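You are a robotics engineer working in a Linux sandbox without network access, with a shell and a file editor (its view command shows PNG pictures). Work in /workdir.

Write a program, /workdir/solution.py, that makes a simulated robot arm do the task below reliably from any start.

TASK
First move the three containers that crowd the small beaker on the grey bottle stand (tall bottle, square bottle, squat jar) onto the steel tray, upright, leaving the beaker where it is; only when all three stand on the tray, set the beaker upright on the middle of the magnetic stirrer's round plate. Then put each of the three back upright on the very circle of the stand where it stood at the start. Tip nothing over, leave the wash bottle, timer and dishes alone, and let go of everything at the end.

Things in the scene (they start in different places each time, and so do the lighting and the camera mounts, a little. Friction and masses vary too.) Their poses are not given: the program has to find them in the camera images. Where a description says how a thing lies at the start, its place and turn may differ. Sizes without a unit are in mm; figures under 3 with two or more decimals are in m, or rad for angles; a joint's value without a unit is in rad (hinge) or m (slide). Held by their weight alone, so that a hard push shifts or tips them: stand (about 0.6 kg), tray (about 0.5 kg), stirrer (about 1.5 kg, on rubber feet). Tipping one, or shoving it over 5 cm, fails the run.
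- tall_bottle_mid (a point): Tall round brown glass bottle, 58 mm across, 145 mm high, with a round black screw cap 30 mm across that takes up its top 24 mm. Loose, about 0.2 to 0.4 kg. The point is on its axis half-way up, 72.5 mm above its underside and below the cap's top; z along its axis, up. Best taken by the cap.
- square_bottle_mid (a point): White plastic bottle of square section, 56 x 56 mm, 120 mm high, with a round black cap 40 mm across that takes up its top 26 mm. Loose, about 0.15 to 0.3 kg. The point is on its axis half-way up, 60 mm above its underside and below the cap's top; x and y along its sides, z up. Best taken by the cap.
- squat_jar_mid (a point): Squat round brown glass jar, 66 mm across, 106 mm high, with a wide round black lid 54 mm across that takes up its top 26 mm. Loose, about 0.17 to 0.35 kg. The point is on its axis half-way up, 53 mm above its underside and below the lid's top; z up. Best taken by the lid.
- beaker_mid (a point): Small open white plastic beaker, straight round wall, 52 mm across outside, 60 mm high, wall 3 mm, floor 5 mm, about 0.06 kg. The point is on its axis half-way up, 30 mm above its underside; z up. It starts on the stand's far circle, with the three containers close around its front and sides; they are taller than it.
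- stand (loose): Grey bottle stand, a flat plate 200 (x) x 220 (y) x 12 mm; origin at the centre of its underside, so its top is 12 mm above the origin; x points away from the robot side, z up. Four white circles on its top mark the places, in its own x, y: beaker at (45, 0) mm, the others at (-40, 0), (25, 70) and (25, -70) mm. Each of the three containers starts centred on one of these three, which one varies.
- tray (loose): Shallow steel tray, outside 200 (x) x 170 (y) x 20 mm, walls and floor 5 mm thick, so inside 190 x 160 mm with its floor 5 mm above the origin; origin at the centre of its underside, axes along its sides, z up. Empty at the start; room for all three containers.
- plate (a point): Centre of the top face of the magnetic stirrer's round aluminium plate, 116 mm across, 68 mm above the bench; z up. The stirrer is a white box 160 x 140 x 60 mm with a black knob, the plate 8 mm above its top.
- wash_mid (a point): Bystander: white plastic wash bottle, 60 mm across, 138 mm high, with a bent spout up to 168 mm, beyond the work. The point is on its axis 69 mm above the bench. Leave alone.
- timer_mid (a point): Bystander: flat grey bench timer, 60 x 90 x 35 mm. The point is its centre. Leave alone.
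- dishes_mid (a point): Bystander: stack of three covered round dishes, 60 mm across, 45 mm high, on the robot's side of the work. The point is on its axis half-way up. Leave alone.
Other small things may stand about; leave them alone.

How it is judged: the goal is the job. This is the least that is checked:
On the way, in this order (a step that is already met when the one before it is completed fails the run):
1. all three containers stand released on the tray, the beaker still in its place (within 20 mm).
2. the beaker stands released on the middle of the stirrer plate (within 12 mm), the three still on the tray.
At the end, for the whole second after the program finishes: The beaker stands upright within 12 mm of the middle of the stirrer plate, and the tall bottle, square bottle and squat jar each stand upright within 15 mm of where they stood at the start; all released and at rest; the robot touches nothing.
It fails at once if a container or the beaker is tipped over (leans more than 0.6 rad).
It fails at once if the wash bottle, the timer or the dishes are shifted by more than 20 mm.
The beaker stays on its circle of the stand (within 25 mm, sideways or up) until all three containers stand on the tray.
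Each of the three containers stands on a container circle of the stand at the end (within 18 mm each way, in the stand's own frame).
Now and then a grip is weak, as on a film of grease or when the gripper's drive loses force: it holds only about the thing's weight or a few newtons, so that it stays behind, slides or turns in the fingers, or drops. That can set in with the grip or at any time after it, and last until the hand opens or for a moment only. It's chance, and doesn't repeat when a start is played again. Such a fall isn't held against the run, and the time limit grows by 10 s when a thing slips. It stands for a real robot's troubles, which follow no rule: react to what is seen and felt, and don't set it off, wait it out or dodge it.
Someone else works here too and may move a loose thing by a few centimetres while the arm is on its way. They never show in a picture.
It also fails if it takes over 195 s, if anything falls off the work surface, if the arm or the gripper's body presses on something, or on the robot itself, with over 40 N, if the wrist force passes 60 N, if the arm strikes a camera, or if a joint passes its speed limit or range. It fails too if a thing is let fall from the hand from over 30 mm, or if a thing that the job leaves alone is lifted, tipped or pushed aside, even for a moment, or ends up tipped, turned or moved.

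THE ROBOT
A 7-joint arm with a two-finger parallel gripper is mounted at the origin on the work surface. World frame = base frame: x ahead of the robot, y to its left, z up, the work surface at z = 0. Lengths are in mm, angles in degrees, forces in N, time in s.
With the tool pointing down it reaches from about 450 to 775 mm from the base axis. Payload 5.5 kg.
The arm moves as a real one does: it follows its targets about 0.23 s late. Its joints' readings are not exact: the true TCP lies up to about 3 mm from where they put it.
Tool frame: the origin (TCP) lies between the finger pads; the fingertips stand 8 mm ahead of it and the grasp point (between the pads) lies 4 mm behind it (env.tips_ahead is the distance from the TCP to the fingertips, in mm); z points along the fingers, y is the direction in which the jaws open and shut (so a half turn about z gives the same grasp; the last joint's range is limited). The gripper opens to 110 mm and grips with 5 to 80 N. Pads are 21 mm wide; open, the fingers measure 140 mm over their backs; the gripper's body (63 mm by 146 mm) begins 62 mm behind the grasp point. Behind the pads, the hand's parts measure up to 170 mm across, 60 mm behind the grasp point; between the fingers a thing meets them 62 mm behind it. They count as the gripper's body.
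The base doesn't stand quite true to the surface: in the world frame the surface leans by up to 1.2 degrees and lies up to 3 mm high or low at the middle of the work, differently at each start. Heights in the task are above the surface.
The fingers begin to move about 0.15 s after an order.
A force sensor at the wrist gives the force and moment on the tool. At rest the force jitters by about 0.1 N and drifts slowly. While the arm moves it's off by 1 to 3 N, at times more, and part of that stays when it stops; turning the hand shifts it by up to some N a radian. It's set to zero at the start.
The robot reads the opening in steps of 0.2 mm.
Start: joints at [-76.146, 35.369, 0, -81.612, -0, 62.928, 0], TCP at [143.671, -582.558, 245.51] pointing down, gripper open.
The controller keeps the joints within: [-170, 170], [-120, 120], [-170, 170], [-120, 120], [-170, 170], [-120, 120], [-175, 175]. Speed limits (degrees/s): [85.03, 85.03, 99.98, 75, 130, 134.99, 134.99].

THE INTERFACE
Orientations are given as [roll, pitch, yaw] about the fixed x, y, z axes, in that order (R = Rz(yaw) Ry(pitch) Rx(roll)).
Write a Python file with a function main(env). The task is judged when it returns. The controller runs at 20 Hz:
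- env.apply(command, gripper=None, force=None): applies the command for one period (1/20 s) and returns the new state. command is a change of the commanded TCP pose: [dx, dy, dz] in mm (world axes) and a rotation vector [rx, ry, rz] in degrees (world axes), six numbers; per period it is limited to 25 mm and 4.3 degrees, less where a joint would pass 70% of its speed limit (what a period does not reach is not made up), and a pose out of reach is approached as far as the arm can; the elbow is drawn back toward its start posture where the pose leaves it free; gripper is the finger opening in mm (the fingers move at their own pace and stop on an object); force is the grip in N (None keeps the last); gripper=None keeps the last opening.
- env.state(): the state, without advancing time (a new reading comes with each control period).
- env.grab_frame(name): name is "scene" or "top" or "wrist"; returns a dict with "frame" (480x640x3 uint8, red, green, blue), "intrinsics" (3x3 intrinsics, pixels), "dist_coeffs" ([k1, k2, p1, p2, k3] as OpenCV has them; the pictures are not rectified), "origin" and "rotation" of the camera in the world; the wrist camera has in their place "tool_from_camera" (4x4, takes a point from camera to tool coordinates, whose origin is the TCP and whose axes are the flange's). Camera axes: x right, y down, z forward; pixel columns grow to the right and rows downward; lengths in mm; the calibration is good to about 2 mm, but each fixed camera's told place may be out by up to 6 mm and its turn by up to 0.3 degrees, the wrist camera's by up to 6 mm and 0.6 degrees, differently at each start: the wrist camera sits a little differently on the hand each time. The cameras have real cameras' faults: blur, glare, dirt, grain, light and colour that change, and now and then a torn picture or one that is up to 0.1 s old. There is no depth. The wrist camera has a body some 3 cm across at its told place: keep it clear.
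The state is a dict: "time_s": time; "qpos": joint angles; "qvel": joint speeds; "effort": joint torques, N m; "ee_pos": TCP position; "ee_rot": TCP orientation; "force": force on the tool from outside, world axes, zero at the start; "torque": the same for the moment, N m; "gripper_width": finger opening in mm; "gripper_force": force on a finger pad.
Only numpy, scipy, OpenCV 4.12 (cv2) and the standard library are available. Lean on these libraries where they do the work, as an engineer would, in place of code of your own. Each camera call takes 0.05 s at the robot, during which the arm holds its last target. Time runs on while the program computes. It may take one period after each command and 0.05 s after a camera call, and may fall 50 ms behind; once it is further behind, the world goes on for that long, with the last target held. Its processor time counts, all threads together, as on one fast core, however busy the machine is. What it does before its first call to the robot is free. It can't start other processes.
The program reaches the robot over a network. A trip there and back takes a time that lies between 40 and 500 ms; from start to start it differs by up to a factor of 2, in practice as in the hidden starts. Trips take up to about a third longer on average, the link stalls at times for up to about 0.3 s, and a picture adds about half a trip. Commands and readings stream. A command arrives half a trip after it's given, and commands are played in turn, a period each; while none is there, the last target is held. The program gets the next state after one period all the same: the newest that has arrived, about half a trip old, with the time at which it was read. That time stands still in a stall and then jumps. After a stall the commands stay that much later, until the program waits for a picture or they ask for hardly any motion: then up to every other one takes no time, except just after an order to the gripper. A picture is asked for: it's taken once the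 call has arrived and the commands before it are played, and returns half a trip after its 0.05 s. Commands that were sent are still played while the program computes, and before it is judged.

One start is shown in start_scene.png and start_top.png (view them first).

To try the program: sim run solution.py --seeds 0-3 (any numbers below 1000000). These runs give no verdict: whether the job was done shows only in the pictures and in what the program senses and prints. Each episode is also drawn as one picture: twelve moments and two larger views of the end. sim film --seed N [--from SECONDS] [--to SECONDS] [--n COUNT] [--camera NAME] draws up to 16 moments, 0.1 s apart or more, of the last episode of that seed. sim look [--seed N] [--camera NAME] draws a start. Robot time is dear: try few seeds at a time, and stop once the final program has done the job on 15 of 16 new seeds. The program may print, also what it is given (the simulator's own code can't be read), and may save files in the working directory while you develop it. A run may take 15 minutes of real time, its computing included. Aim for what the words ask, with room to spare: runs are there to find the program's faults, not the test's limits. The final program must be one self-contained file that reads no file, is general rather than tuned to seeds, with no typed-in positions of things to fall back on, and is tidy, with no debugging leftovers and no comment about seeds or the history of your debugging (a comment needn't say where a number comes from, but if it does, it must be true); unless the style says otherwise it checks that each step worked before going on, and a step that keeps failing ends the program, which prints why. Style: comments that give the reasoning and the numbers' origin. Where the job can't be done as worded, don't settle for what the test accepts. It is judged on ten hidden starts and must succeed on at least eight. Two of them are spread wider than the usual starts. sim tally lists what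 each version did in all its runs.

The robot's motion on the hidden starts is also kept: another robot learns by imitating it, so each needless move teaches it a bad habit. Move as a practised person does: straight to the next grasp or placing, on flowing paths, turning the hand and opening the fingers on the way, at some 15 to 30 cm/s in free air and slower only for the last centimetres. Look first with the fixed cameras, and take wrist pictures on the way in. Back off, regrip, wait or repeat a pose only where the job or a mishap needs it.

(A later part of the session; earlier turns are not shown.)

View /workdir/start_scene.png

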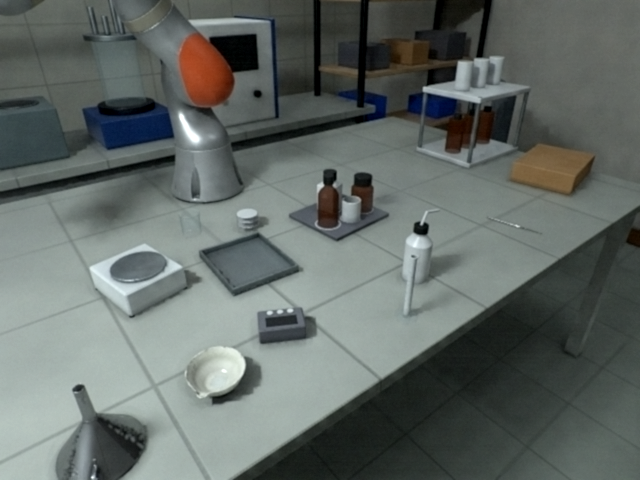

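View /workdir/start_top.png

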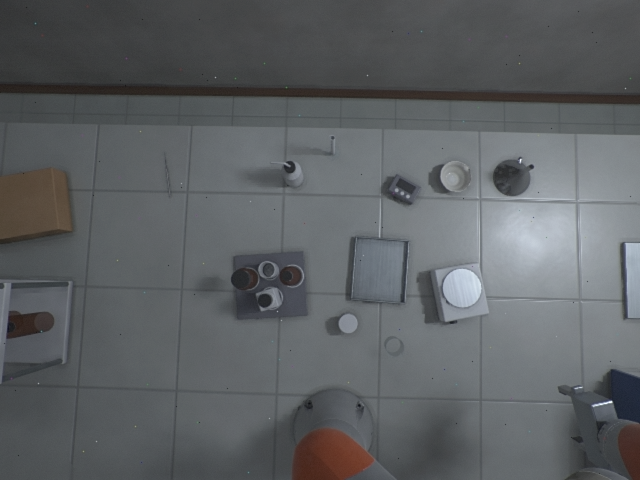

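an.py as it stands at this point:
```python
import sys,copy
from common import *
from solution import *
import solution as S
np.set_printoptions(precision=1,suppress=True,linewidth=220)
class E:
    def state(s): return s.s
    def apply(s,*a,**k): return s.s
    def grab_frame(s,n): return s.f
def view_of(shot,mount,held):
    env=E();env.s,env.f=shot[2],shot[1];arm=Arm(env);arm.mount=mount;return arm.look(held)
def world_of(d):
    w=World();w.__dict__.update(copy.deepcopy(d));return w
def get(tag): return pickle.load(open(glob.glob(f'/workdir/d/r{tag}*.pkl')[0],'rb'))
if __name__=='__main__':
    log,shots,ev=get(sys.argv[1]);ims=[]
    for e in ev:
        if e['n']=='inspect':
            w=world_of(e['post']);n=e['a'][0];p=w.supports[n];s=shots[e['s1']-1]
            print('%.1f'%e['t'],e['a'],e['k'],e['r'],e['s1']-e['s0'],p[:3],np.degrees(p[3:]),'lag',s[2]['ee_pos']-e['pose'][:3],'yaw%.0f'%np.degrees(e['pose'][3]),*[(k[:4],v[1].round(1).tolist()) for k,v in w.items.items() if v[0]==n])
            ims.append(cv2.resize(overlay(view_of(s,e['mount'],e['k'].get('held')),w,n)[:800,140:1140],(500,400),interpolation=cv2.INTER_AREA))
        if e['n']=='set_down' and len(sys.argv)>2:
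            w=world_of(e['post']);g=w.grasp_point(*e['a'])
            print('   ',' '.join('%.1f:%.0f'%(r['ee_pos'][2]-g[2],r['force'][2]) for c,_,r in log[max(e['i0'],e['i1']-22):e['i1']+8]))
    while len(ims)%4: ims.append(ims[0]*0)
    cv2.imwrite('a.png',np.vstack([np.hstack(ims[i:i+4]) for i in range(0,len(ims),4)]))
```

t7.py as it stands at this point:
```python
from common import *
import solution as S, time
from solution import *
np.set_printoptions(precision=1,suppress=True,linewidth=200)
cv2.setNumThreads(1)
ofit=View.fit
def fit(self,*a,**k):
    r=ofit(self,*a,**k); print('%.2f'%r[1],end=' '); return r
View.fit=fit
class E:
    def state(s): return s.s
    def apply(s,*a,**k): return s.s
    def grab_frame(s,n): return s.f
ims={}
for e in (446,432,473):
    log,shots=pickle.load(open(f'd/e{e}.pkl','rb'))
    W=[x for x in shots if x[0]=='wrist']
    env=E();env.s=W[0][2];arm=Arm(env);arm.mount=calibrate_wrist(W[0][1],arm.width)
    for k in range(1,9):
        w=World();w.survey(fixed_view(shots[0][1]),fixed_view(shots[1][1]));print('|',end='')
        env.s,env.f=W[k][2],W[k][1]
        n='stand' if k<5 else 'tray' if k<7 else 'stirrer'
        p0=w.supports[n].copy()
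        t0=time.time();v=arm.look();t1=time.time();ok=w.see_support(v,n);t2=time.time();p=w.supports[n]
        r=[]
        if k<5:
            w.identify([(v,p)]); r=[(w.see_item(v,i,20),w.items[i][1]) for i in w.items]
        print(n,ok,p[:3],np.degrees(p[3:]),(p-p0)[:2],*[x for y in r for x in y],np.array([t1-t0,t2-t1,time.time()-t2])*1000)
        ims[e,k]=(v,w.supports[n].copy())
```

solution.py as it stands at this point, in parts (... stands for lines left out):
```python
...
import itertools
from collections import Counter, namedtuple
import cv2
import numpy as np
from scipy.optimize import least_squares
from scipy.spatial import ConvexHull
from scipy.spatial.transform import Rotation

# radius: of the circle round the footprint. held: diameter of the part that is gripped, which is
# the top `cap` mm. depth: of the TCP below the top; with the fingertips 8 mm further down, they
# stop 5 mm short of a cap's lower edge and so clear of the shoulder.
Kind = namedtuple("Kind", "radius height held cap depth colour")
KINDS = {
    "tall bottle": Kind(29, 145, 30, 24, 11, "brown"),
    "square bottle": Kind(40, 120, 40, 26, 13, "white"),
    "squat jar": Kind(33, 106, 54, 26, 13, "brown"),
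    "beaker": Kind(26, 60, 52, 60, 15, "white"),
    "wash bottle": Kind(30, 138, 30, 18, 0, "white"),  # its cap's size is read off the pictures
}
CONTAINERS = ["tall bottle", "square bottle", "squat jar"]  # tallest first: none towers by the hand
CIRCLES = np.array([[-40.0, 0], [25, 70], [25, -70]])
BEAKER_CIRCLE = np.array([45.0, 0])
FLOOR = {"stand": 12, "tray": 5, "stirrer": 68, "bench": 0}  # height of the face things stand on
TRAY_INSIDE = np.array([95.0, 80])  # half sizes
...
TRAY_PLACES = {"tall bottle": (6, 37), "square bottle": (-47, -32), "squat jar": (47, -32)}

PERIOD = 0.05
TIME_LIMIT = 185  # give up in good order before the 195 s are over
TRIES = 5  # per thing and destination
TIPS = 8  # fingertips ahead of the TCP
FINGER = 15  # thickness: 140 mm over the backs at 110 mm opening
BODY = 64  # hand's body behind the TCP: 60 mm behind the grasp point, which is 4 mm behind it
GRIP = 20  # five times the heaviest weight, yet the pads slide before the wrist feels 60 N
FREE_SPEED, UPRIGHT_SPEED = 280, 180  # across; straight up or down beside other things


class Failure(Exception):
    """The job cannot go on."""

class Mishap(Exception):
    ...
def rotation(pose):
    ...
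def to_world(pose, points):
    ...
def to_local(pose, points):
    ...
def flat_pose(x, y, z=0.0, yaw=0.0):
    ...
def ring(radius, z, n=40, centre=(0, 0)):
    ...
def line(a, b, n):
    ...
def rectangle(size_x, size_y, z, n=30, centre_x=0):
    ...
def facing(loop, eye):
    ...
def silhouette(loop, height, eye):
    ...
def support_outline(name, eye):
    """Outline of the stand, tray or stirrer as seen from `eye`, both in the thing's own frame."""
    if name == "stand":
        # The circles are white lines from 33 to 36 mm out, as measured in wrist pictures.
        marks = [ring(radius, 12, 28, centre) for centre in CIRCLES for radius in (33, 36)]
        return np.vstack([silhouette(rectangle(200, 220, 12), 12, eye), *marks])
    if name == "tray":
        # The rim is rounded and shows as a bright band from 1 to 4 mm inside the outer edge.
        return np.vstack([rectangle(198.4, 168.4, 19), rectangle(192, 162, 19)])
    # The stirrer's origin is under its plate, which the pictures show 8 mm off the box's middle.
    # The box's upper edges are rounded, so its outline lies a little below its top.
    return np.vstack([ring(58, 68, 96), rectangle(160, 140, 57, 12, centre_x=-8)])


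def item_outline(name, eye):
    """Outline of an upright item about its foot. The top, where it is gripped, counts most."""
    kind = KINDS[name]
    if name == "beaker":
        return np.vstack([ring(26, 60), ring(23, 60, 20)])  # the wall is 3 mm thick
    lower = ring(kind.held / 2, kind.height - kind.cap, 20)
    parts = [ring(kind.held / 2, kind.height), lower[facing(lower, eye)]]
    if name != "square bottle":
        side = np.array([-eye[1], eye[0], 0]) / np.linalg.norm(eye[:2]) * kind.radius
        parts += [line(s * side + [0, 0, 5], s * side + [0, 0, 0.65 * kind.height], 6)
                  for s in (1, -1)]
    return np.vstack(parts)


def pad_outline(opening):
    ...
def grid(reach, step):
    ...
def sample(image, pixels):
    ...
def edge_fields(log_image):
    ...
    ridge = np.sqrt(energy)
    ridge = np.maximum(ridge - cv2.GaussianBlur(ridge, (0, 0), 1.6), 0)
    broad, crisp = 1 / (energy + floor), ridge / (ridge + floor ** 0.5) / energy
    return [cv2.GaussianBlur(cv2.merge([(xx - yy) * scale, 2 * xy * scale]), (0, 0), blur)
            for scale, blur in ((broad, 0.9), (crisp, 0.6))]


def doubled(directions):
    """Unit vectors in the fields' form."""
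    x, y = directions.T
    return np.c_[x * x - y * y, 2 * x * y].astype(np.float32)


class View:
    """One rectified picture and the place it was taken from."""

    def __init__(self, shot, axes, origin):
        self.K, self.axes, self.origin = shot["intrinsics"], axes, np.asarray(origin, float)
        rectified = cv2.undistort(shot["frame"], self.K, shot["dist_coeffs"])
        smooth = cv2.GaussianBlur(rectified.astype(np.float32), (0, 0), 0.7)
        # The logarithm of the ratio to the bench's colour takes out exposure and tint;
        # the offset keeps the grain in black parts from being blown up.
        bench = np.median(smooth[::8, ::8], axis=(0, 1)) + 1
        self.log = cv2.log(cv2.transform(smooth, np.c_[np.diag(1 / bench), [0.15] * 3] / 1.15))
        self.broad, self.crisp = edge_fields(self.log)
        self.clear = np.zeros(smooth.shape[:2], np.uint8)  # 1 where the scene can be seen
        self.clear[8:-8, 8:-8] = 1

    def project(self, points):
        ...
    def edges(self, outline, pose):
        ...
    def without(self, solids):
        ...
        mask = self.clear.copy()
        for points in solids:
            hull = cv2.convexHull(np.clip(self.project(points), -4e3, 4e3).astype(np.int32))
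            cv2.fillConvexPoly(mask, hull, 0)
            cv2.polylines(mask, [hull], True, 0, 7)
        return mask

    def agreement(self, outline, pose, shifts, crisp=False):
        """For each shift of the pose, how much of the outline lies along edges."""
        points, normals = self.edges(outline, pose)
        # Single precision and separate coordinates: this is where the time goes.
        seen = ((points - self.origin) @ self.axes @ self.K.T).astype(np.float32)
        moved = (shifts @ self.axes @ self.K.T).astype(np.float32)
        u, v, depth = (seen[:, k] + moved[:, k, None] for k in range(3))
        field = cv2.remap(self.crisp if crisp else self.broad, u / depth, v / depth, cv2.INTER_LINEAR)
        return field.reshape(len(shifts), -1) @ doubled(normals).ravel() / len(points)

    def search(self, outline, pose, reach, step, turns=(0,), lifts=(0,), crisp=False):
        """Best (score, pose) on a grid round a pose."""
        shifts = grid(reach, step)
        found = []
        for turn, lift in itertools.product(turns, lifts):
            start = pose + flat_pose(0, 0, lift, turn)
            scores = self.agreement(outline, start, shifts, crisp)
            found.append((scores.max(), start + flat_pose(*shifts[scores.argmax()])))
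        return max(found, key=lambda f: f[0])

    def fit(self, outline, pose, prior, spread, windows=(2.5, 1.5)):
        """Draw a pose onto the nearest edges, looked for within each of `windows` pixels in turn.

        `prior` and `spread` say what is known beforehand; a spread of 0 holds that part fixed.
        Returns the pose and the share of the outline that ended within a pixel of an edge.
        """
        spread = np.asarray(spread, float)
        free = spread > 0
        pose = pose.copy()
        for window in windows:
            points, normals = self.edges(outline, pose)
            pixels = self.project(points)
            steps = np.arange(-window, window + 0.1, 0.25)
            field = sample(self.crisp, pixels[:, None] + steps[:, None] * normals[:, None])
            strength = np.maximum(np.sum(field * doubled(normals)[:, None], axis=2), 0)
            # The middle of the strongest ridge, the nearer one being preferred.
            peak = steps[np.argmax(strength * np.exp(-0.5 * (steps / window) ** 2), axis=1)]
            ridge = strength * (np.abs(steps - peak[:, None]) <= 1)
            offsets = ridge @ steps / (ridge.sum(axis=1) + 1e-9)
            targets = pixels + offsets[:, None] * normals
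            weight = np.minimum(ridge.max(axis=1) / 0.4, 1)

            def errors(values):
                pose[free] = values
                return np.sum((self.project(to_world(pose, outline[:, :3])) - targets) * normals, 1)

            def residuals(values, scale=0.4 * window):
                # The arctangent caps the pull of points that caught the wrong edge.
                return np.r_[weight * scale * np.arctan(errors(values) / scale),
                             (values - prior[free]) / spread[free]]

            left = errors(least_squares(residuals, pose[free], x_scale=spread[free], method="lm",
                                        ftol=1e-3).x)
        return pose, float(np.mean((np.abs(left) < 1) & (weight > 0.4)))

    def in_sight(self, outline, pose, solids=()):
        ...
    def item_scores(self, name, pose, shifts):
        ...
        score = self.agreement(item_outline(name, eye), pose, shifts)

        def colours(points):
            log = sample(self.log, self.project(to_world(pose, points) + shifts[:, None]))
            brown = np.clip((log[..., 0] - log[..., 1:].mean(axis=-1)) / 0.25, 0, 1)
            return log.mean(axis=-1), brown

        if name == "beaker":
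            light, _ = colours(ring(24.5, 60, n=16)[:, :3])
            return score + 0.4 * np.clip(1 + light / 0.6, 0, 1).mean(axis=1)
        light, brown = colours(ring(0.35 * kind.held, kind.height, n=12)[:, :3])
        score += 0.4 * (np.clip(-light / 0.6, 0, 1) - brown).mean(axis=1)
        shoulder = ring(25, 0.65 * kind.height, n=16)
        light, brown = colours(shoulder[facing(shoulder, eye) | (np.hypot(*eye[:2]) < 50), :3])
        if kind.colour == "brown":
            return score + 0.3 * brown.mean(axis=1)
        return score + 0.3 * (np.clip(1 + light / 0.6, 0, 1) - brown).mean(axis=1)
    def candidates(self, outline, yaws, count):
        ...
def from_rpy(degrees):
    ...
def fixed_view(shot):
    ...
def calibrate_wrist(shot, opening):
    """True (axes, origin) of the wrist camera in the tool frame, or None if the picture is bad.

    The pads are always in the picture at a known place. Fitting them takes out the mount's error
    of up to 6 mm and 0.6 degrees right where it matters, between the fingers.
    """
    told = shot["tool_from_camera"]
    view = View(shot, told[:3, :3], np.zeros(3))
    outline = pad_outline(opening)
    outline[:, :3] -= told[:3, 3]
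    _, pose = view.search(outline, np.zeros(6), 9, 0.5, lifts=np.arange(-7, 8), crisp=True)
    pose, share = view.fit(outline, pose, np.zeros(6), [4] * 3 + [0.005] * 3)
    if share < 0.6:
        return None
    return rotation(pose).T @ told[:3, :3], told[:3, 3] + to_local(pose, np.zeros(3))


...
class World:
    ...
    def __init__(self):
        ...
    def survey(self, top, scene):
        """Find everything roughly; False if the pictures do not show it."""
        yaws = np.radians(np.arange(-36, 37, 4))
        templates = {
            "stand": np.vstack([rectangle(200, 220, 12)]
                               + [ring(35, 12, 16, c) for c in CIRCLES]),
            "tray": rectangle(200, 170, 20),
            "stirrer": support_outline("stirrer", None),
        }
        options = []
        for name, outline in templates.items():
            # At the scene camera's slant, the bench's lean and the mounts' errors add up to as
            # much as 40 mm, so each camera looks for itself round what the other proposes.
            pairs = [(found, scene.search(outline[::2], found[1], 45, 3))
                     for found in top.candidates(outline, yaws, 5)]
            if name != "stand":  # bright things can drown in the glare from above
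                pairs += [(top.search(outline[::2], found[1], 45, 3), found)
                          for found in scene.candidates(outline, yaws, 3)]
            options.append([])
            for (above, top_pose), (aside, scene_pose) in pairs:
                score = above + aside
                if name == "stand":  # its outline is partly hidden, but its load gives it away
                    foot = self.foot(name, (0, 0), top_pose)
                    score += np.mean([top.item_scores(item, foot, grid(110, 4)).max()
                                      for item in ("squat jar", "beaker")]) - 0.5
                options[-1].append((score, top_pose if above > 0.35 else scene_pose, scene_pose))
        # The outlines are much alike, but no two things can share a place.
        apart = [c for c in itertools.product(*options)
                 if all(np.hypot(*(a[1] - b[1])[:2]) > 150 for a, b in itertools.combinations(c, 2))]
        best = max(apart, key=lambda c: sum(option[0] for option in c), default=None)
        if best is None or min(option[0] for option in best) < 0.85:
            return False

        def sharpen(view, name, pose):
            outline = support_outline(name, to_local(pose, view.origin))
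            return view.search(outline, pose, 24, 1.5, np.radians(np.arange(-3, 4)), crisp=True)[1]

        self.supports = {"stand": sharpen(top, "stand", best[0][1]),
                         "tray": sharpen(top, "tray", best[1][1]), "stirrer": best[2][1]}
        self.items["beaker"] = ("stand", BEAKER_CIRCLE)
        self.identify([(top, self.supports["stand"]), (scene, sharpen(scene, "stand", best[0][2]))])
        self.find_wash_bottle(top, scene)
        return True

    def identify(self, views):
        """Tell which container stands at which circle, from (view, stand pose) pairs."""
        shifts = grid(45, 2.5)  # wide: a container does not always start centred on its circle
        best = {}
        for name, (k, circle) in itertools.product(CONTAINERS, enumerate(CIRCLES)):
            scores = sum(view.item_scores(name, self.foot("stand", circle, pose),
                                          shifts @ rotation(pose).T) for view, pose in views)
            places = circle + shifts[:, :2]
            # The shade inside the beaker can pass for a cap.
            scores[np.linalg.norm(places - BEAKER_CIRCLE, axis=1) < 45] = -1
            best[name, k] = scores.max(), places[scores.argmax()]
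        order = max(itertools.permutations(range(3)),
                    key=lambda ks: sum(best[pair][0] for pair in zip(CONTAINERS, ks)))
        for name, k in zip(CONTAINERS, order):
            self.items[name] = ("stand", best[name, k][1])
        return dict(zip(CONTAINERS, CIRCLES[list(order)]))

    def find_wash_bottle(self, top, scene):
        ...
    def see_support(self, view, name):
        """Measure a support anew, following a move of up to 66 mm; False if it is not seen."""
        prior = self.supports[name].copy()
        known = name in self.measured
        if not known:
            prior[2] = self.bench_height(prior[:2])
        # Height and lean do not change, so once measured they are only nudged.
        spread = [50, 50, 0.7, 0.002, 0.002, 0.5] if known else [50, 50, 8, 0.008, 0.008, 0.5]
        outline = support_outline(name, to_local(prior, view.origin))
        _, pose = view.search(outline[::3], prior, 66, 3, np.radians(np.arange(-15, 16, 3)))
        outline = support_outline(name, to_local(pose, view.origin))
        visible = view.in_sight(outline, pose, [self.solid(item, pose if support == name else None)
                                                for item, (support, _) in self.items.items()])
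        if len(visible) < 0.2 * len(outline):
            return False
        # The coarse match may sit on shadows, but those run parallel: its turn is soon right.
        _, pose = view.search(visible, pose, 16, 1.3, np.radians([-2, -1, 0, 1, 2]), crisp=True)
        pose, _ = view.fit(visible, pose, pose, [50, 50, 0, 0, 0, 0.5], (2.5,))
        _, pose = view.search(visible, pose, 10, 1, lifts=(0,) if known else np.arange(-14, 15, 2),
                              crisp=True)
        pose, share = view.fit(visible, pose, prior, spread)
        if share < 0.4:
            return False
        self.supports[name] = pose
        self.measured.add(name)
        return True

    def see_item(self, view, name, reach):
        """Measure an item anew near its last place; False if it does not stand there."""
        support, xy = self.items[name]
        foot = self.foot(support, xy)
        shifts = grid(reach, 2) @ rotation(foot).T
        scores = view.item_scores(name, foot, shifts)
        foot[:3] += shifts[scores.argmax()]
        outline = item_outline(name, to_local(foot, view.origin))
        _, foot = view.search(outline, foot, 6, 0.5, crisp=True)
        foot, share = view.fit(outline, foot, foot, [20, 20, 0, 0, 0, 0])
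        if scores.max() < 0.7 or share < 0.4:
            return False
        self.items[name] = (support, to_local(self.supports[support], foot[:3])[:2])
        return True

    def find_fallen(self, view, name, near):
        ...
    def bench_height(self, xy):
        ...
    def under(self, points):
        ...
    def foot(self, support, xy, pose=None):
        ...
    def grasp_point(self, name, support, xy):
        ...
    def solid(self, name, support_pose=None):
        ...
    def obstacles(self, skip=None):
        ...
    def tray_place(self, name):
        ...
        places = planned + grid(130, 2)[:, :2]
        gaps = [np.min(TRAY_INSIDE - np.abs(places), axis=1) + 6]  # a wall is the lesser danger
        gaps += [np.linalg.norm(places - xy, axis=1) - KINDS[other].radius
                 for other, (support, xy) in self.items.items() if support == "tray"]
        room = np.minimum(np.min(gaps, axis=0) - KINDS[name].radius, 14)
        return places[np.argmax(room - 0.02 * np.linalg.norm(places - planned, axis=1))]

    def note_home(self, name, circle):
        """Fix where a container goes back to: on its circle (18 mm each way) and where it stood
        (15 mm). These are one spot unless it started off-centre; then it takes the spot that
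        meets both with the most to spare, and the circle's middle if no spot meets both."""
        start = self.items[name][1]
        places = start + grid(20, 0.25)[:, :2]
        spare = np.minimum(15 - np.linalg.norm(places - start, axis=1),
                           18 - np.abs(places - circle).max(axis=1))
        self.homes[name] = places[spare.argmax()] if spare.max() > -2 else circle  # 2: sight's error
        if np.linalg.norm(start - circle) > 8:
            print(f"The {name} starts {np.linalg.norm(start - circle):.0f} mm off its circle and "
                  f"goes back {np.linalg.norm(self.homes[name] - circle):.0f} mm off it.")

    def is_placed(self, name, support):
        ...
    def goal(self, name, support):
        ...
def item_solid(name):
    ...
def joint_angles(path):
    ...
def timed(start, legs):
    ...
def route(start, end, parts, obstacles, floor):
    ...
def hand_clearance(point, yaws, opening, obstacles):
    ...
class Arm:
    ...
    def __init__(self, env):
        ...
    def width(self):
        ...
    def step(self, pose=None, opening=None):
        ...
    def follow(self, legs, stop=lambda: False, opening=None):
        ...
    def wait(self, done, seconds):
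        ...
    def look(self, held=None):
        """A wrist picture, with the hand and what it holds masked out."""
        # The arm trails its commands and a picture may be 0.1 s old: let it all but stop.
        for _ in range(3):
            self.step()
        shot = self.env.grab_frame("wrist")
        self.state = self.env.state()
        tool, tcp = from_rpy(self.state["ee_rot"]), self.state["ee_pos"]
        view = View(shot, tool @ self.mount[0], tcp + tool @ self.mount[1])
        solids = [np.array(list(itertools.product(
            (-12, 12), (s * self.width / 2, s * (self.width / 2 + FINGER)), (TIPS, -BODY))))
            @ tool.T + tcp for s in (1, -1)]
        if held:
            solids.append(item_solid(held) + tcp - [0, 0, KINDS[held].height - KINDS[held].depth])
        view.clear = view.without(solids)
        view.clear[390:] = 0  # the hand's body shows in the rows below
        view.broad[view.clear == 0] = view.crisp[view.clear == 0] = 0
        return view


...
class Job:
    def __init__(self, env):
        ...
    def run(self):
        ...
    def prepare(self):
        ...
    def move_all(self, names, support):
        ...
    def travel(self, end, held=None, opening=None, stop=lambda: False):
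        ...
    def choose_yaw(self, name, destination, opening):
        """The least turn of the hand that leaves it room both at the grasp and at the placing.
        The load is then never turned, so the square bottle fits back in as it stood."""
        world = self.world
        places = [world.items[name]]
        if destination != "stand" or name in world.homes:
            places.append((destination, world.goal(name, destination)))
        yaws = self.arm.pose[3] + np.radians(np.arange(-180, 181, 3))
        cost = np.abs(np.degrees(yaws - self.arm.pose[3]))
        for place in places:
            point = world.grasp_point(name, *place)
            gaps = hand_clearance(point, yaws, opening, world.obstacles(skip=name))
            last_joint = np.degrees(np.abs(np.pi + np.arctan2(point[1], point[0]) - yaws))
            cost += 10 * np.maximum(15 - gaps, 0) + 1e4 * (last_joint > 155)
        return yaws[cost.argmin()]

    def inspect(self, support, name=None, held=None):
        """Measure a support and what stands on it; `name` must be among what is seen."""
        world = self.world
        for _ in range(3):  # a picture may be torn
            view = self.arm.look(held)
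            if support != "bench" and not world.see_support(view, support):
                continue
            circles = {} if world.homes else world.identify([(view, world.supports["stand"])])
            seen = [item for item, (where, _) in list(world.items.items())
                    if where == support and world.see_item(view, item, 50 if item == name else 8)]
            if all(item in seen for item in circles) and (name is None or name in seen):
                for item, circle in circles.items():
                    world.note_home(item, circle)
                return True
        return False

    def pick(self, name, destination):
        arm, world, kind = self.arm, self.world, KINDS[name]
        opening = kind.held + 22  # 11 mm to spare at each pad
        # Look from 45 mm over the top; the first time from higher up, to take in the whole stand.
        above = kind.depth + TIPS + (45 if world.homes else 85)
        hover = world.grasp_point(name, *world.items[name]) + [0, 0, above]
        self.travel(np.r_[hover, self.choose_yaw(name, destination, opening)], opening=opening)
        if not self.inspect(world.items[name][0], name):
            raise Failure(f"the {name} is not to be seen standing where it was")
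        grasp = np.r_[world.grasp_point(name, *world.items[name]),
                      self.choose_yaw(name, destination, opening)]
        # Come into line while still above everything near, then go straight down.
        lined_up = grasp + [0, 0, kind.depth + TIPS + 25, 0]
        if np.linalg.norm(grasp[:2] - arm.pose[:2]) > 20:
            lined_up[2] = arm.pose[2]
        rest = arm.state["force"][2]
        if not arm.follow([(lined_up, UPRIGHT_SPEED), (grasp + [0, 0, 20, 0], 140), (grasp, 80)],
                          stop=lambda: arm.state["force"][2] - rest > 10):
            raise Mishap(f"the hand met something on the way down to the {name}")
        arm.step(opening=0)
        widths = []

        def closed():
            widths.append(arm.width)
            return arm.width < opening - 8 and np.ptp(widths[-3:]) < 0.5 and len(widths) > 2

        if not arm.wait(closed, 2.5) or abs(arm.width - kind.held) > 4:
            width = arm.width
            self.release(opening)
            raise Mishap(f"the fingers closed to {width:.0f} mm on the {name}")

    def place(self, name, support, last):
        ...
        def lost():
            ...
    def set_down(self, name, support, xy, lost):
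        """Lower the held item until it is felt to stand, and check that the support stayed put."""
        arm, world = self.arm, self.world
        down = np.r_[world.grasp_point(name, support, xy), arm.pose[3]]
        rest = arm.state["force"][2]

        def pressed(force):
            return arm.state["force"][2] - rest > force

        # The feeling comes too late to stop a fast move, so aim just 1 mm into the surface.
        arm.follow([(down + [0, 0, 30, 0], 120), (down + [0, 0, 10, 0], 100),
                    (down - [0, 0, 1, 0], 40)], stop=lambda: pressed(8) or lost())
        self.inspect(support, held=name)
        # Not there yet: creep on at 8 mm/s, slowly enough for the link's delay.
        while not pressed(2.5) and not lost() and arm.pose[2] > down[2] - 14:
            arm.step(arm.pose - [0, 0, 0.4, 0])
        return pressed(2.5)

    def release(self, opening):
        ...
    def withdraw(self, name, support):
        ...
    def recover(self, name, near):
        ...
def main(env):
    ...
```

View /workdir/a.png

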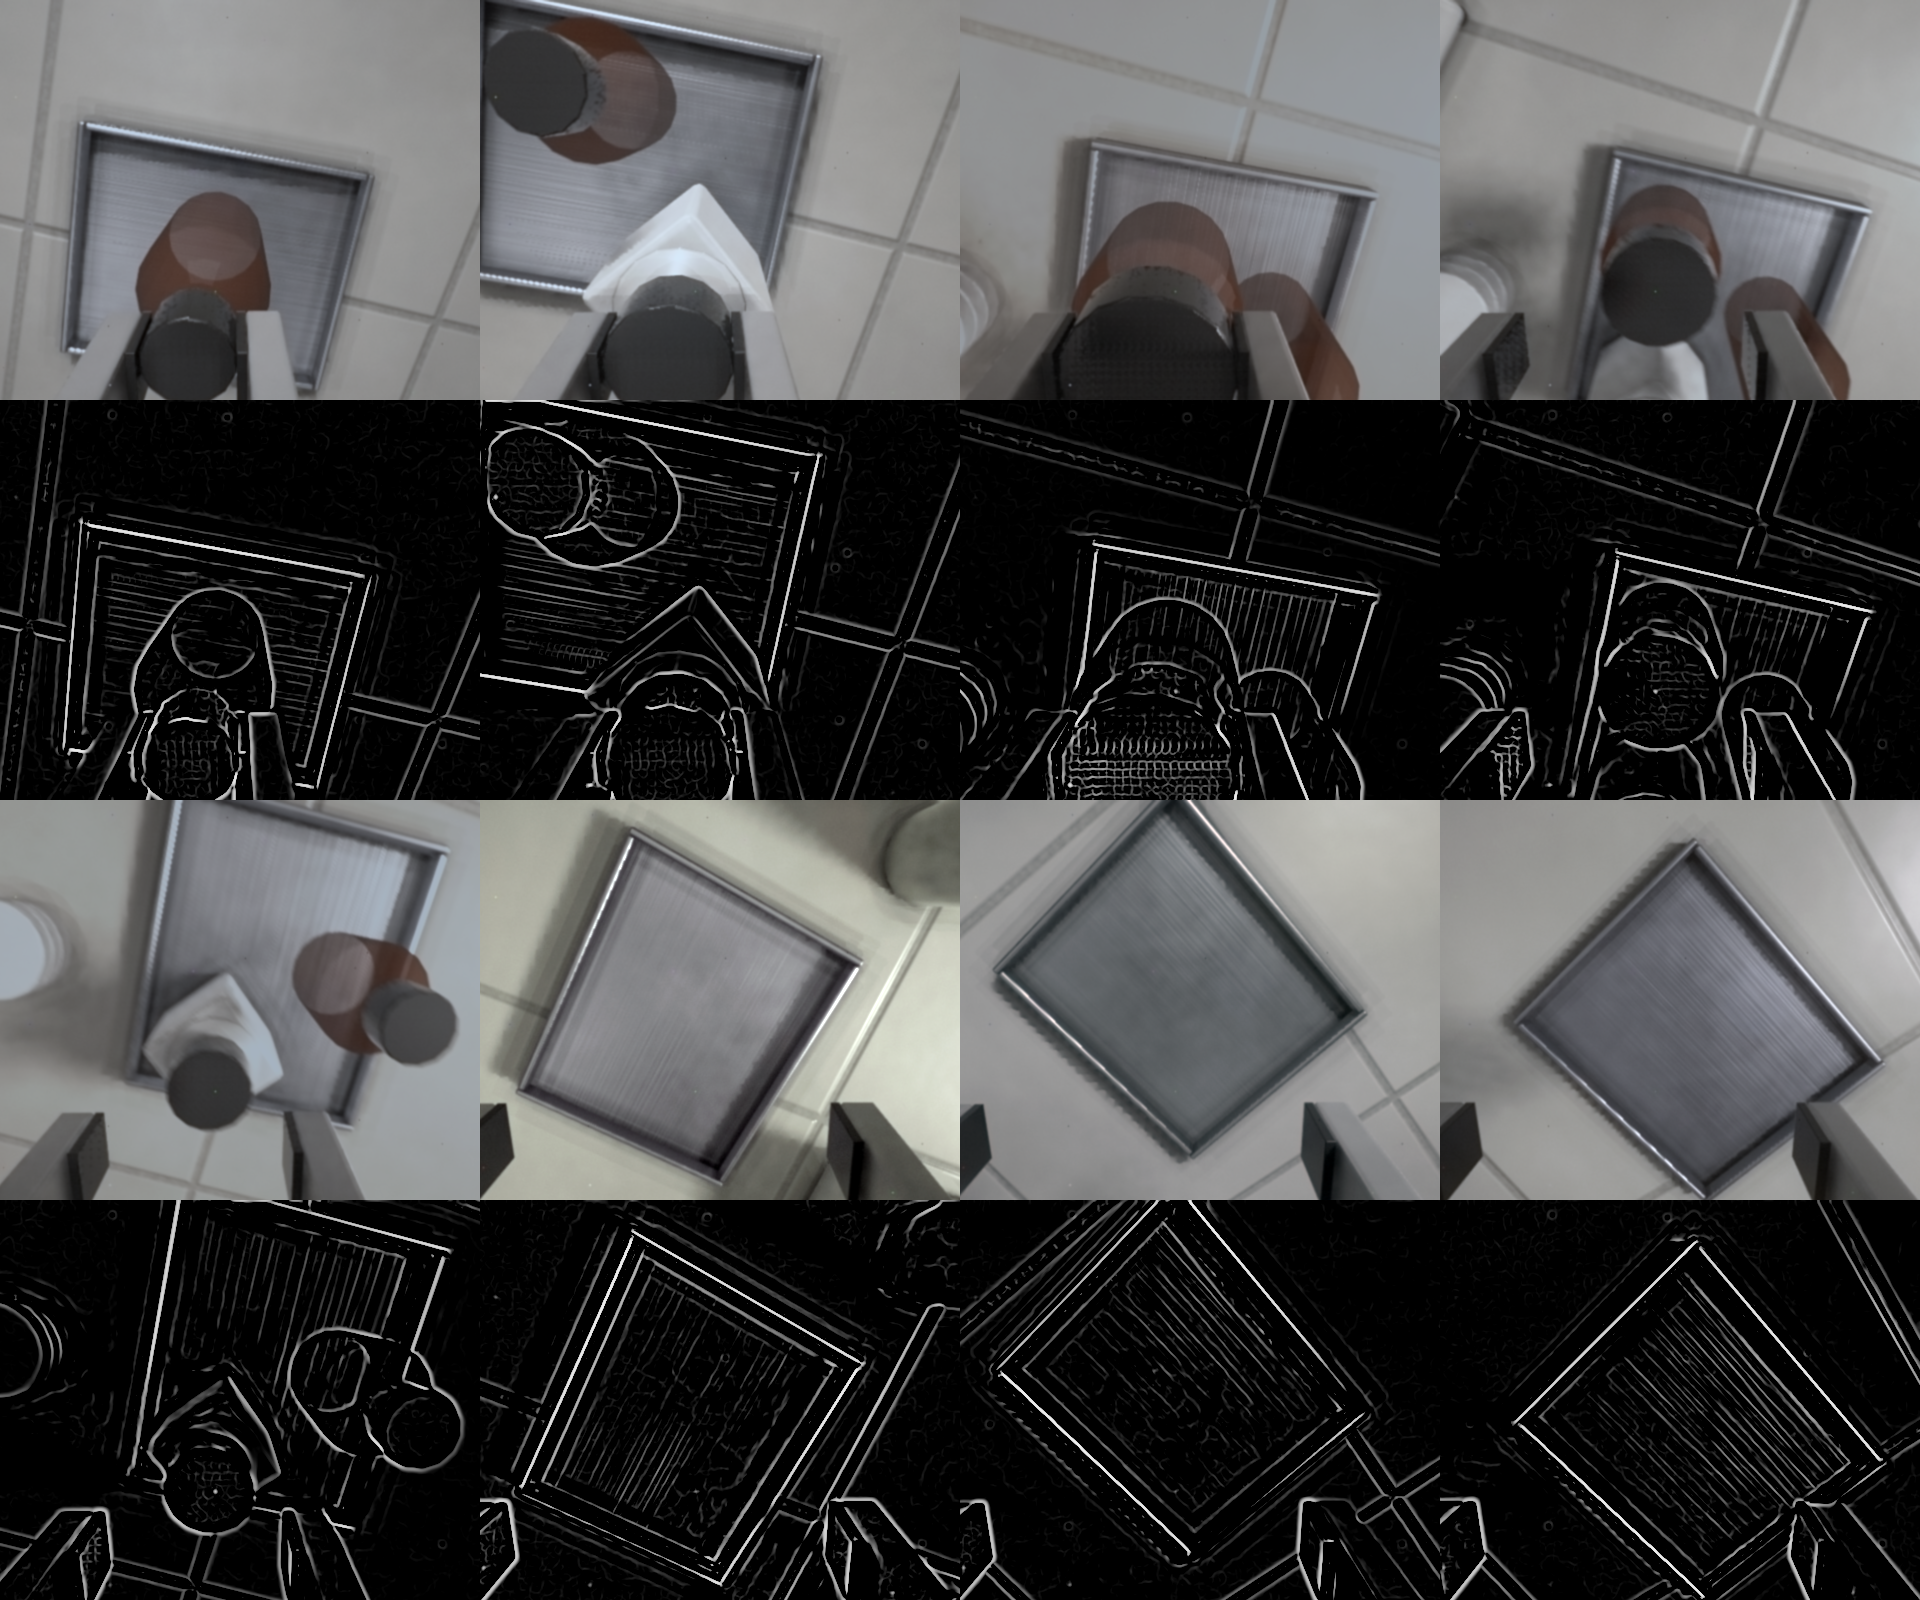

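```bash
cd /workdir; python3 - <<'E'
s=open('solution.py').read()
def rep(a,b,new):
    global s
    i=s.index(a);j=s.index(b,i);s=s[:i]+new+s[j:]
def sub(a,b):
    global s
    assert a in s,a
    s=s.replace(a,b)
sub('''        # The rim is rounded and shows as a bright band from 1 to 4 mm inside the outer edge.
        return np.vstack([rectangle(198.4, 168.4, 19), rectangle(192, 162, 19)])''','''        return rectangle(195, 165, 19.5, 40)  # the crest of its rounded rim''')
sub('''def doubled(''','''def line_field(log_image):
    """Like the edge fields, for bright lines some 5 px wide such as the tray's gleaming rim."""
    blur = 1.7
    grey = cv2.GaussianBlur(cv2.transform(log_image, np.full((1, 3), 1 / 3)), (0, 0), blur)
    xx, yy, xy = (cv2.Sobel(grey, cv2.CV_32F, *n, scale=1 / 4) for n in ((2, 0), (0, 2), (1, 1)))
    gx, gy = (cv2.Sobel(grey, cv2.CV_32F, *n, scale=1 / 8) for n in ((1, 0), (0, 1)))
    uneven = cv2.magnitude(xx - yy, 2 * xy) + np.float32(1e-9)
    # The sharpest downward bend, less the slope, which a mere edge has and a crest has not.
    crest = np.maximum((uneven - xx - yy) * (blur ** 2 / 2) - 0.6 * blur * cv2.magnitude(gx, gy), 0)
    scale = crest / (crest + 0.03) / uneven
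    return cv2.GaussianBlur(cv2.merge([(yy - xx) * scale, -2 * xy * scale]), (0, 0), 0.8)


def doubled(''')
sub('''    def __init__(self, shot, axes, origin):''','''    def __init__(self, shot, axes, origin):''')
sub("self.broad, self.crisp = edge_fields(self.log)",'''broad, crisp = edge_fields(self.log)
        lines = line_field(self.log)
        self.fields = {"broad": broad, "crisp": crisp, "lines": lines,
                       "broad lines": cv2.GaussianBlur(lines, (0, 0), 2)}''')
sub("shifts, crisp=False):",'shifts, field="broad"):')
sub('''        field = cv2.remap(self.crisp if crisp else self.broad, u / depth, v / depth, cv2.INTER_LINEAR)
        return field.reshape''','''        found = cv2.remap(self.fields[field], u / depth, v / depth, cv2.INTER_LINEAR)
        return found.reshape''')
sub("lifts=(0,), crisp=False):",'lifts=(0,), field="broad"):')
sub("start, shifts, crisp)","start, shifts, field)")
sub("def fit(self, outline, pose, prior, spread, windows=(2.5, 1.5)):",'def fit(self, outline, pose, prior, spread, windows=(2.5, 1.5), field="crisp"):')
sub('''            field = sample(self.crisp, pixels[:, None] + steps[:, None] * normals[:, None])
            strength = np.maximum(np.sum(field *''','''            across = sample(self.fields[field], pixels[:, None] + steps[:, None] * normals[:, None])
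            strength = np.maximum(np.sum(across *''')
s=s.replace("crisp=True",'field="crisp"')
sub('''        view.broad[view.clear == 0] = view.crisp[view.clear == 0] = 0
''','''        for field in view.fields.values():
            field *= view.clear[..., None]
''')
rep('        def sharpen','        self.items["beaker"]','''        def sharpen(view, outline, pose):
            """The broad match takes a shadow's edge as gladly as the thing's own."""
            return view.search(outline, pose, 24, 1.5, np.radians(np.arange(-3, 4)), field="crisp")[1]

        self.supports = {name: sharpen(top, outline, option[1])
                         for (name, outline), option in zip(templates.items(), best)}
''')
sub('''self.identify([(top, self.supports["stand"]), (scene, sharpen(scene, "stand", best[0][2]))])''','''self.identify([(top, self.supports["stand"]),
                       (scene, sharpen(scene, templates["stand"], best[0][2]))])''')
sub('''        return dict(zip(CONTAINERS, CIRCLES[list(order)]))
''','')
rep('        # Height and lean do not change','    def see_item','''        # Height and lean do not change, so once measured they are only nudged.
        spread = [50, 50, 0.3, 0.001, 0.001, 0.5] if known else [50, 50, 8, 0.008, 0.008, 0.5]
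        lifts = (0,) if known else np.arange(-14, 15, 2)
        coarse, fine = ("broad lines", "lines") if name == "tray" else ("broad", "crisp")

        def refine(pose):
            outline = support_outline(name, to_local(pose, view.origin))
            visible = view.in_sight(outline, pose, [self.solid(item, pose if on == name else None)
                                                    for item, (on, _) in self.items.items()])
            if len(visible) < 0.15 * len(outline):
                return 0, pose, 0
            # A rough match may sit on shadows, but those run parallel: its turn is soon right.
            _, pose = view.search(visible, pose, 14, 1.3, np.radians(np.arange(-2, 3)), field=fine)
            pose, _ = view.fit(visible, pose, pose, [50, 50, 0, 0, 0, 0.5], (2.5,), fine)
            _, pose = view.search(visible, pose, 8, 1, lifts=lifts, field=fine)
            pose, share = view.fit(visible, pose, prior, spread, field=fine)
            return view.agreement(outline, pose, np.zeros((1, 3)), fine)[0], pose, share

        outline = support_outline(name, to_local(prior, view.origin))
        _, rough = view.search(outline[::3], prior, 66, 3, np.radians(np.arange(-15, 16, 2.5)),
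                               field=coarse)
        found = [refine(prior)]
        if np.hypot(*(rough - found[0][1])[:2]) > 4 or abs(rough[5] - found[0][1][5]) > 0.04:
            found.append(refine(rough))
        _, pose, share = max(found, key=lambda f: f[0])
        if share < 0.4:
            return False
        self.supports[name] = pose
        self.measured.add(name)
        return True

''')
sub("def see_item(self, view, name, reach):","def see_item(self, view, name, reach, least=0.4):")
sub('''        """Measure an item anew near its last place; False if it does not stand there."""''','''        """Measure an item anew near its last place; False unless the share `least` of its
        outline is found there."""''')
sub("share < 0.4:\n            return False\n        self.items","share < least:\n            return False\n        self.items")
sub('''    if name == "beaker":
        return np.vstack([ring(26, 60), ring(23, 60, 20)])  # the wall is 3 mm thick
    lower = ring(kind.held / 2, kind.height - kind.cap, 20)
    parts = [ring(kind.held / 2, kind.height), lower[facing(lower, eye)]]
''','''    lower = ring(kind.held / 2, kind.height - kind.cap, 20)
    parts = [ring(kind.held / 2, kind.height), lower[facing(lower, eye)]]
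    if name == "beaker":
        parts.append(ring(23, 60, 20))  # the wall is 3 mm thick
''')
sub("def note_home(self, name, circle):","def note_home(self, name):")
sub('''        places = start + grid(20''','''        circle = min(CIRCLES, key=lambda c: np.linalg.norm(c - start))
        places = start + grid(20''')
rep('    def inspect','        grasp = np.r_','''    def inspect(self, support, name=None, held=None):
        """Measure a support and what stands on it; `name` must be among what is seen."""
        world = self.world
        for _ in range(3):  # a picture may be torn
            view = self.arm.look(held)
            if support != "bench" and not world.see_support(view, support):
                continue
            for item in [i for i, (on, _) in world.items.items() if on == support and i != name]:
                world.see_item(view, item, 20, least=0.65)  # only where it is in full sight
            if name is None or world.see_item(view, name, 50):
                return True
        return False

    def pick(self, name, destination):
        arm, world, kind = self.arm, self.world, KINDS[name]
        opening = kind.held + 22  # 11 mm to spare at each pad
        # Look from 45 mm over the top, or 65 mm while the height there is but a guess.
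        above = kind.depth + TIPS + (45 if world.measured else 65)
        hover = world.grasp_point(name, *world.items[name]) + [0, 0, above]
        self.travel(np.r_[hover, self.choose_yaw(name, destination, opening)], opening=opening)
        if not self.inspect(world.items[name][0], name):
            raise Failure(f"the {name} is not to be seen standing where it was")
        if name in CONTAINERS and name not in world.homes:
            world.note_home(name)
''')
sub('''        places = [world.items[name]]
        if destination != "stand" or name in world.homes:
            places.append((destination, world.goal(name, destination)))
''','''        places = [world.items[name], (destination, world.goal(name, destination))]
''')
sub("GRIP = 20  # five times the heaviest weight, yet the pads slide before the wrist feels 60 N","GRIP = 12  # the pads were felt to slide at 2.3 times this: 7 times the heaviest weight, under 30 N")
sub("30, 24, 11,","30, 24, 9,");sub("40, 26, 13,","40, 26, 11,");sub("54, 26, 13,","54, 26, 11,");sub("stop 5 mm short","stop 7 mm short")
sub("down[2] - 14","down[2] - 10")
sub("so aim just 1 mm","so aim just 1.5 mm");sub("down - [0, 0, 1, 0]","down - [0, 0, 1.5, 0]")
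open('solution.py','w').write(s)
E
cat > rp.py <<'E'
# replay recorded looks through the current vision code
from an import *
import time
ofit=View.fit;last=[]
def fit(self,*a,**k):
    r=ofit(self,*a,**k); last.append(r[1]); return r
View.fit=fit
for tag in sys.argv[1:]:
    log,shots,ev=get(tag);w=None
    for e in ev:
        if e['n']!='inspect': continue
        old=w;w=world_of(e['pre'])
        if old: w.supports,w.measured=old.supports,old.measured
        n=e['a'][0];t0=time.time();v=view_of(shots[e['s0']],e['mount'],e['k'].get('held'));last.clear()
        ok=w.see_support(v,n);p=w.supports[n]
        print(tag,n,ok,p[:3],np.degrees(p[3:]),np.round(last,2).tolist(),int(1000*(time.time()-t0)))
E
OMP_NUM_THREADS=1 python3 rp.py 464_0; python3 t7.py | grep -E "tray|stirrer|stand" | cut -c1-200
```

```text
464_0 stand True [467.2 405.    3.1] [  0.   -0.1 -17.2] [0.54, 0.71, 0.57, 0.69] 90
464_0 tray True [ 445.5 -209.1   -2.9] [0.7 0.1 3.4] [0.82, 1.0] 58
464_0 tray True [ 445.1 -208.1   -2.6] [0.7 0.1 3.4] [0.98, 0.98] 52
464_0 stand True [467.8 407.7   3.2] [  0.   -0.1 -16.4] [0.51, 0.65, 0.54, 0.64] 61
464_0 tray True [ 444.4 -209.4   -2.2] [0.7 0.1 3.4] [1.0, 1.0] 49
464_0 tray True [ 444.2 -209.2   -1.7] [0.7 0.  3.3] [0.98, 0.99] 49
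464_0 stand True [463.6 403.9   3.1] [  0.1  -0.1 -16.9] [0.53, 0.6] 49
464_0 tray True [ 443.6 -207.5   -2. ] [0.7 0.1 3.4] [0.77, 0.78] 51
464_0 tray True [ 443.1 -207.7   -2.1] [0.7 0.1 3.4] [0.91, 0.91] 47
464_0 stand True [464.  405.2   3.1] [  0.1  -0.1 -17.1] [0.61, 0.78] 56
464_0 stirrer True [542.5  73.2   0.7] [  0.2  -0.1 -17.1] [0.57, 0.6] 51
464_0 stirrer True [542.6  75.8   0.6] [  0.2  -0.1 -16.9] [0.71, 0.82, 0.61, 0.72] 63
464_0 tray True [ 442.1 -210.6   -1.9] [0.7 0.1 3.4] [0.82, 0.88] 44
464_0 stand True [464.1 402.4   2.8] [  0.1  -0.1 -17.3] [0.5, 0.66] 51
464_0 stand True [463.7 400.5   2.6] [  0.1  -0.1 -17.4] [0.62, 0.8] 60
464_0 tray True [ 441.8 -212.2   -1.9] [0.7 0.  3.3] [0.89, 0.89] 47
464_0 stand True [465.4 404.3   2.9] [  0.1  -0.1 -17.8] [0.59, 0.79] 56
464_0 stand True [465.3 403.1   3.2] [  0.1  -0.1 -18. ] [0.57, 0.73, 0.55, 0.74] 66
464_0 tray True [ 444.  -209.9   -1.7] [0.7 0.  3.1] [0.8, 0.83] 49
464_0 stand True [464.8 401.4   3. ] [  0.1  -0.1 -17.4] [0.71, 0.78] 51
464_0 stand True [464.7 400.9   2.9] [  0.1  -0.1 -17.4] [0.78, 0.83] 47
464_0 stand True [464.1 402.    3.1] [  0.1  -0.1 -17.2] [0.73, 0.78, 0.72, 0.76] 60
1.00 |0.70 0.83 0.71 0.77 0.91 0.88 stand True [ 424.3 -248.9   -8.9] [-0.2 -0.1  2.4] [2.3 7.6] True [40.6  1.7] True [-59.5 -19.5] True [ 21.  -71.7] True [22.6 69.1] [22.6 34.1 47.4]
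|0.62 0.83 0.62 0.72 0.91 0.87 stand True [ 423.8 -249.5  -10. ] [-0.1 -0.2  2.3] [1.8 7. ] True [42.9 -0.9] True [-59.1 -20.1] True [ 21.5 -72.1] True [22.8 69. ] [27.3 40.7 51.5]
|0.57 0.92 0.64 0.83 0.70 0.62 0.87 0.75 stand True [ 423.4 -249.9  -10.6] [-0.1 -0.3  2.3] [1.4 6.6] True [43.4 -1.2] True [-59.1 -20.5] True [ 22.  -72.3] True [22.9 69.3] [31.1 59.2 52. ]
|0.52 0.89 0.75 0.66 0.64 0.70 stand True [ 423.2 -250.1  -10.5] [ 0.  -0.3  2.3] [1.2 6.4] True [43.5 -1. ] True [-59.3 -20.3] True [ 22.4 -71.8] True [22.8 69.5] [24.1 40.9 53.4]
|0.76 0.84 tray True [613.9 257.8  -1.6] [ 0.1 -0.5 -6.6] [-12.1   7.3] [31.2 32.   0. ]
|0.67 0.99 tray True [614.2 257.1  -2.3] [ 0.4 -0.7 -6.7] [-11.8   6.6] [26.3 33.8  0. ]
|0.67 0.74 stirrer True [490.9  36.2  -8.4] [-0.3  0.2 -0.9] [1.4 7.7] [24.9 30.1  0. ]
|0.54 0.82 stirrer True [491.8  36.1  -8. ] [-0.1 -0.3 -0.1] [2.3 7.6] [24.1 32.5  0. ]
1.00 |0.77 0.88 0.81 0.80 0.90 0.76 stand True [563.3 192.6   2.1] [  0.1   0.1 -10.1] [1.8 0.6] True [52.  -5.2] True [ -6.2 -63.2] True [-49.7  19.5] True [24.1 69.1] [21.7 34.  39.5]
|0.78 0.85 0.80 0.75 0.84 0.73 stand True [563.9 192.    1.4] [  0.1   0.2 -10. ] [ 2.4 -0. ] True [52.  -5.4] True [ -6.5 -63.1] True [-49.4  19.9] True [23.9 69.2] [22.2 31.5 40.1]
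|0.75 0.83 0.81 0.74 0.69 0.78 stand True [564.3 191.9   0.9] [  0.2   0.  -10. ] [ 2.8 -0.1] True [52.  -5.4] True [ -6.2 -63.1] True [-49.5  20.4] True [24.2 69.6] [22.5 31.4 40.9]
|0.68 0.83 0.79 0.52 0.69 0.75 stand True [564.5 191.7   1.5] [ 0.4 -0.1 -9.9] [ 3.  -0.3] True [52.3 -5.1] True [ -5.9 -63. ] True [-49.4  20.6] True [24.5 69.9] [20.4 33.  40.9]
|0.42 0.57 0.47 0.72 tray True [ 473.8 -373.7   -6.4] [ 0.2 -0.   5.2] [  6.8 -22.7] [19.4 37.1  0. ]
|0.34 0.44 0.49 0.85 tray True [ 474.6 -373.5   -8. ] [ 0.9 -0.3  5.2] [  7.6 -22.5] [21.8 42.1  0. ]
|0.64 0.78 stirrer True [626.8 -87.2  -2.9] [-0.   0.1 -7.8] [6.8 4.3] [21.9 26.3  0. ]
|0.52 0.78 stirrer True [627.2 -87.7  -2.6] [ 0.1  0.1 -7.4] [7.2 3.8] [25.3 28.3  0. ]
1.00 |0.56 0.91 0.67 0.72 1.00 0.73 stand True [544.3 372.7  -8.6] [0.  0.2 8.9] [-6.7  5.2] True [45.9  0. ] True [ 26.7 -70.1] True [-49.  16.] True [26.7 71.5] [21.  31.1 37.5]
|0.53 0.95 0.75 0.72 0.94 0.68 stand True [544.4 371.8  -7.9] [0.  0.3 9.1] [-6.6  4.3] True [45.9 -0.2] True [ 26.3 -70.4] True [-49.  16.] True [26.9 71.1] [23.8 30.6 37.2]
|0.67 0.94 0.65 0.94 0.83 0.74 0.86 0.60 stand True [544.2 371.2  -7.9] [-0.   0.5  9.1] [-6.8  3.7] True [45.5 -0.2] True [ 25.5 -70.9] True [-50.  16.] True [26.  71.3] [22.6 45.5 41.8]
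|0.65 0.94 0.79 0.52 0.94 0.60 stand True [544.1 370.8  -7.5] [-0.   0.5  9. ] [-6.9  3.3] True [45.6 -0.2] True [ 25.2 -71.5] True [-50.6  15.8] True [25.5 71.3] [23.7 32.3 42.9]
|0.46 0.55 0.74 0.79 tray True [ 484.1 -368.8    2.1] [-0.1  0.1  6.6] [ -8.4 -23.8] [23.3 40.6  0. ]
|0.19 0.31 0.81 0.86 tray True [ 464.6 -379.     1.8] [-0.4  0.2  6.6] [-27.9 -34. ] [24.1 40.2  0. ]
|0.60 0.74 stirrer True [660.3  61.1  -3.9] [  0.2   0.1 -15.4] [-1.7  2.6] [21.1 23.4  0. ]
|0.43 0.81 0.45 0.81 stirrer True [659.8  60.1  -3.8] [  0.1   0.1 -18.8] [-2.2  1.6] [20.4 33.5  0. ]
```

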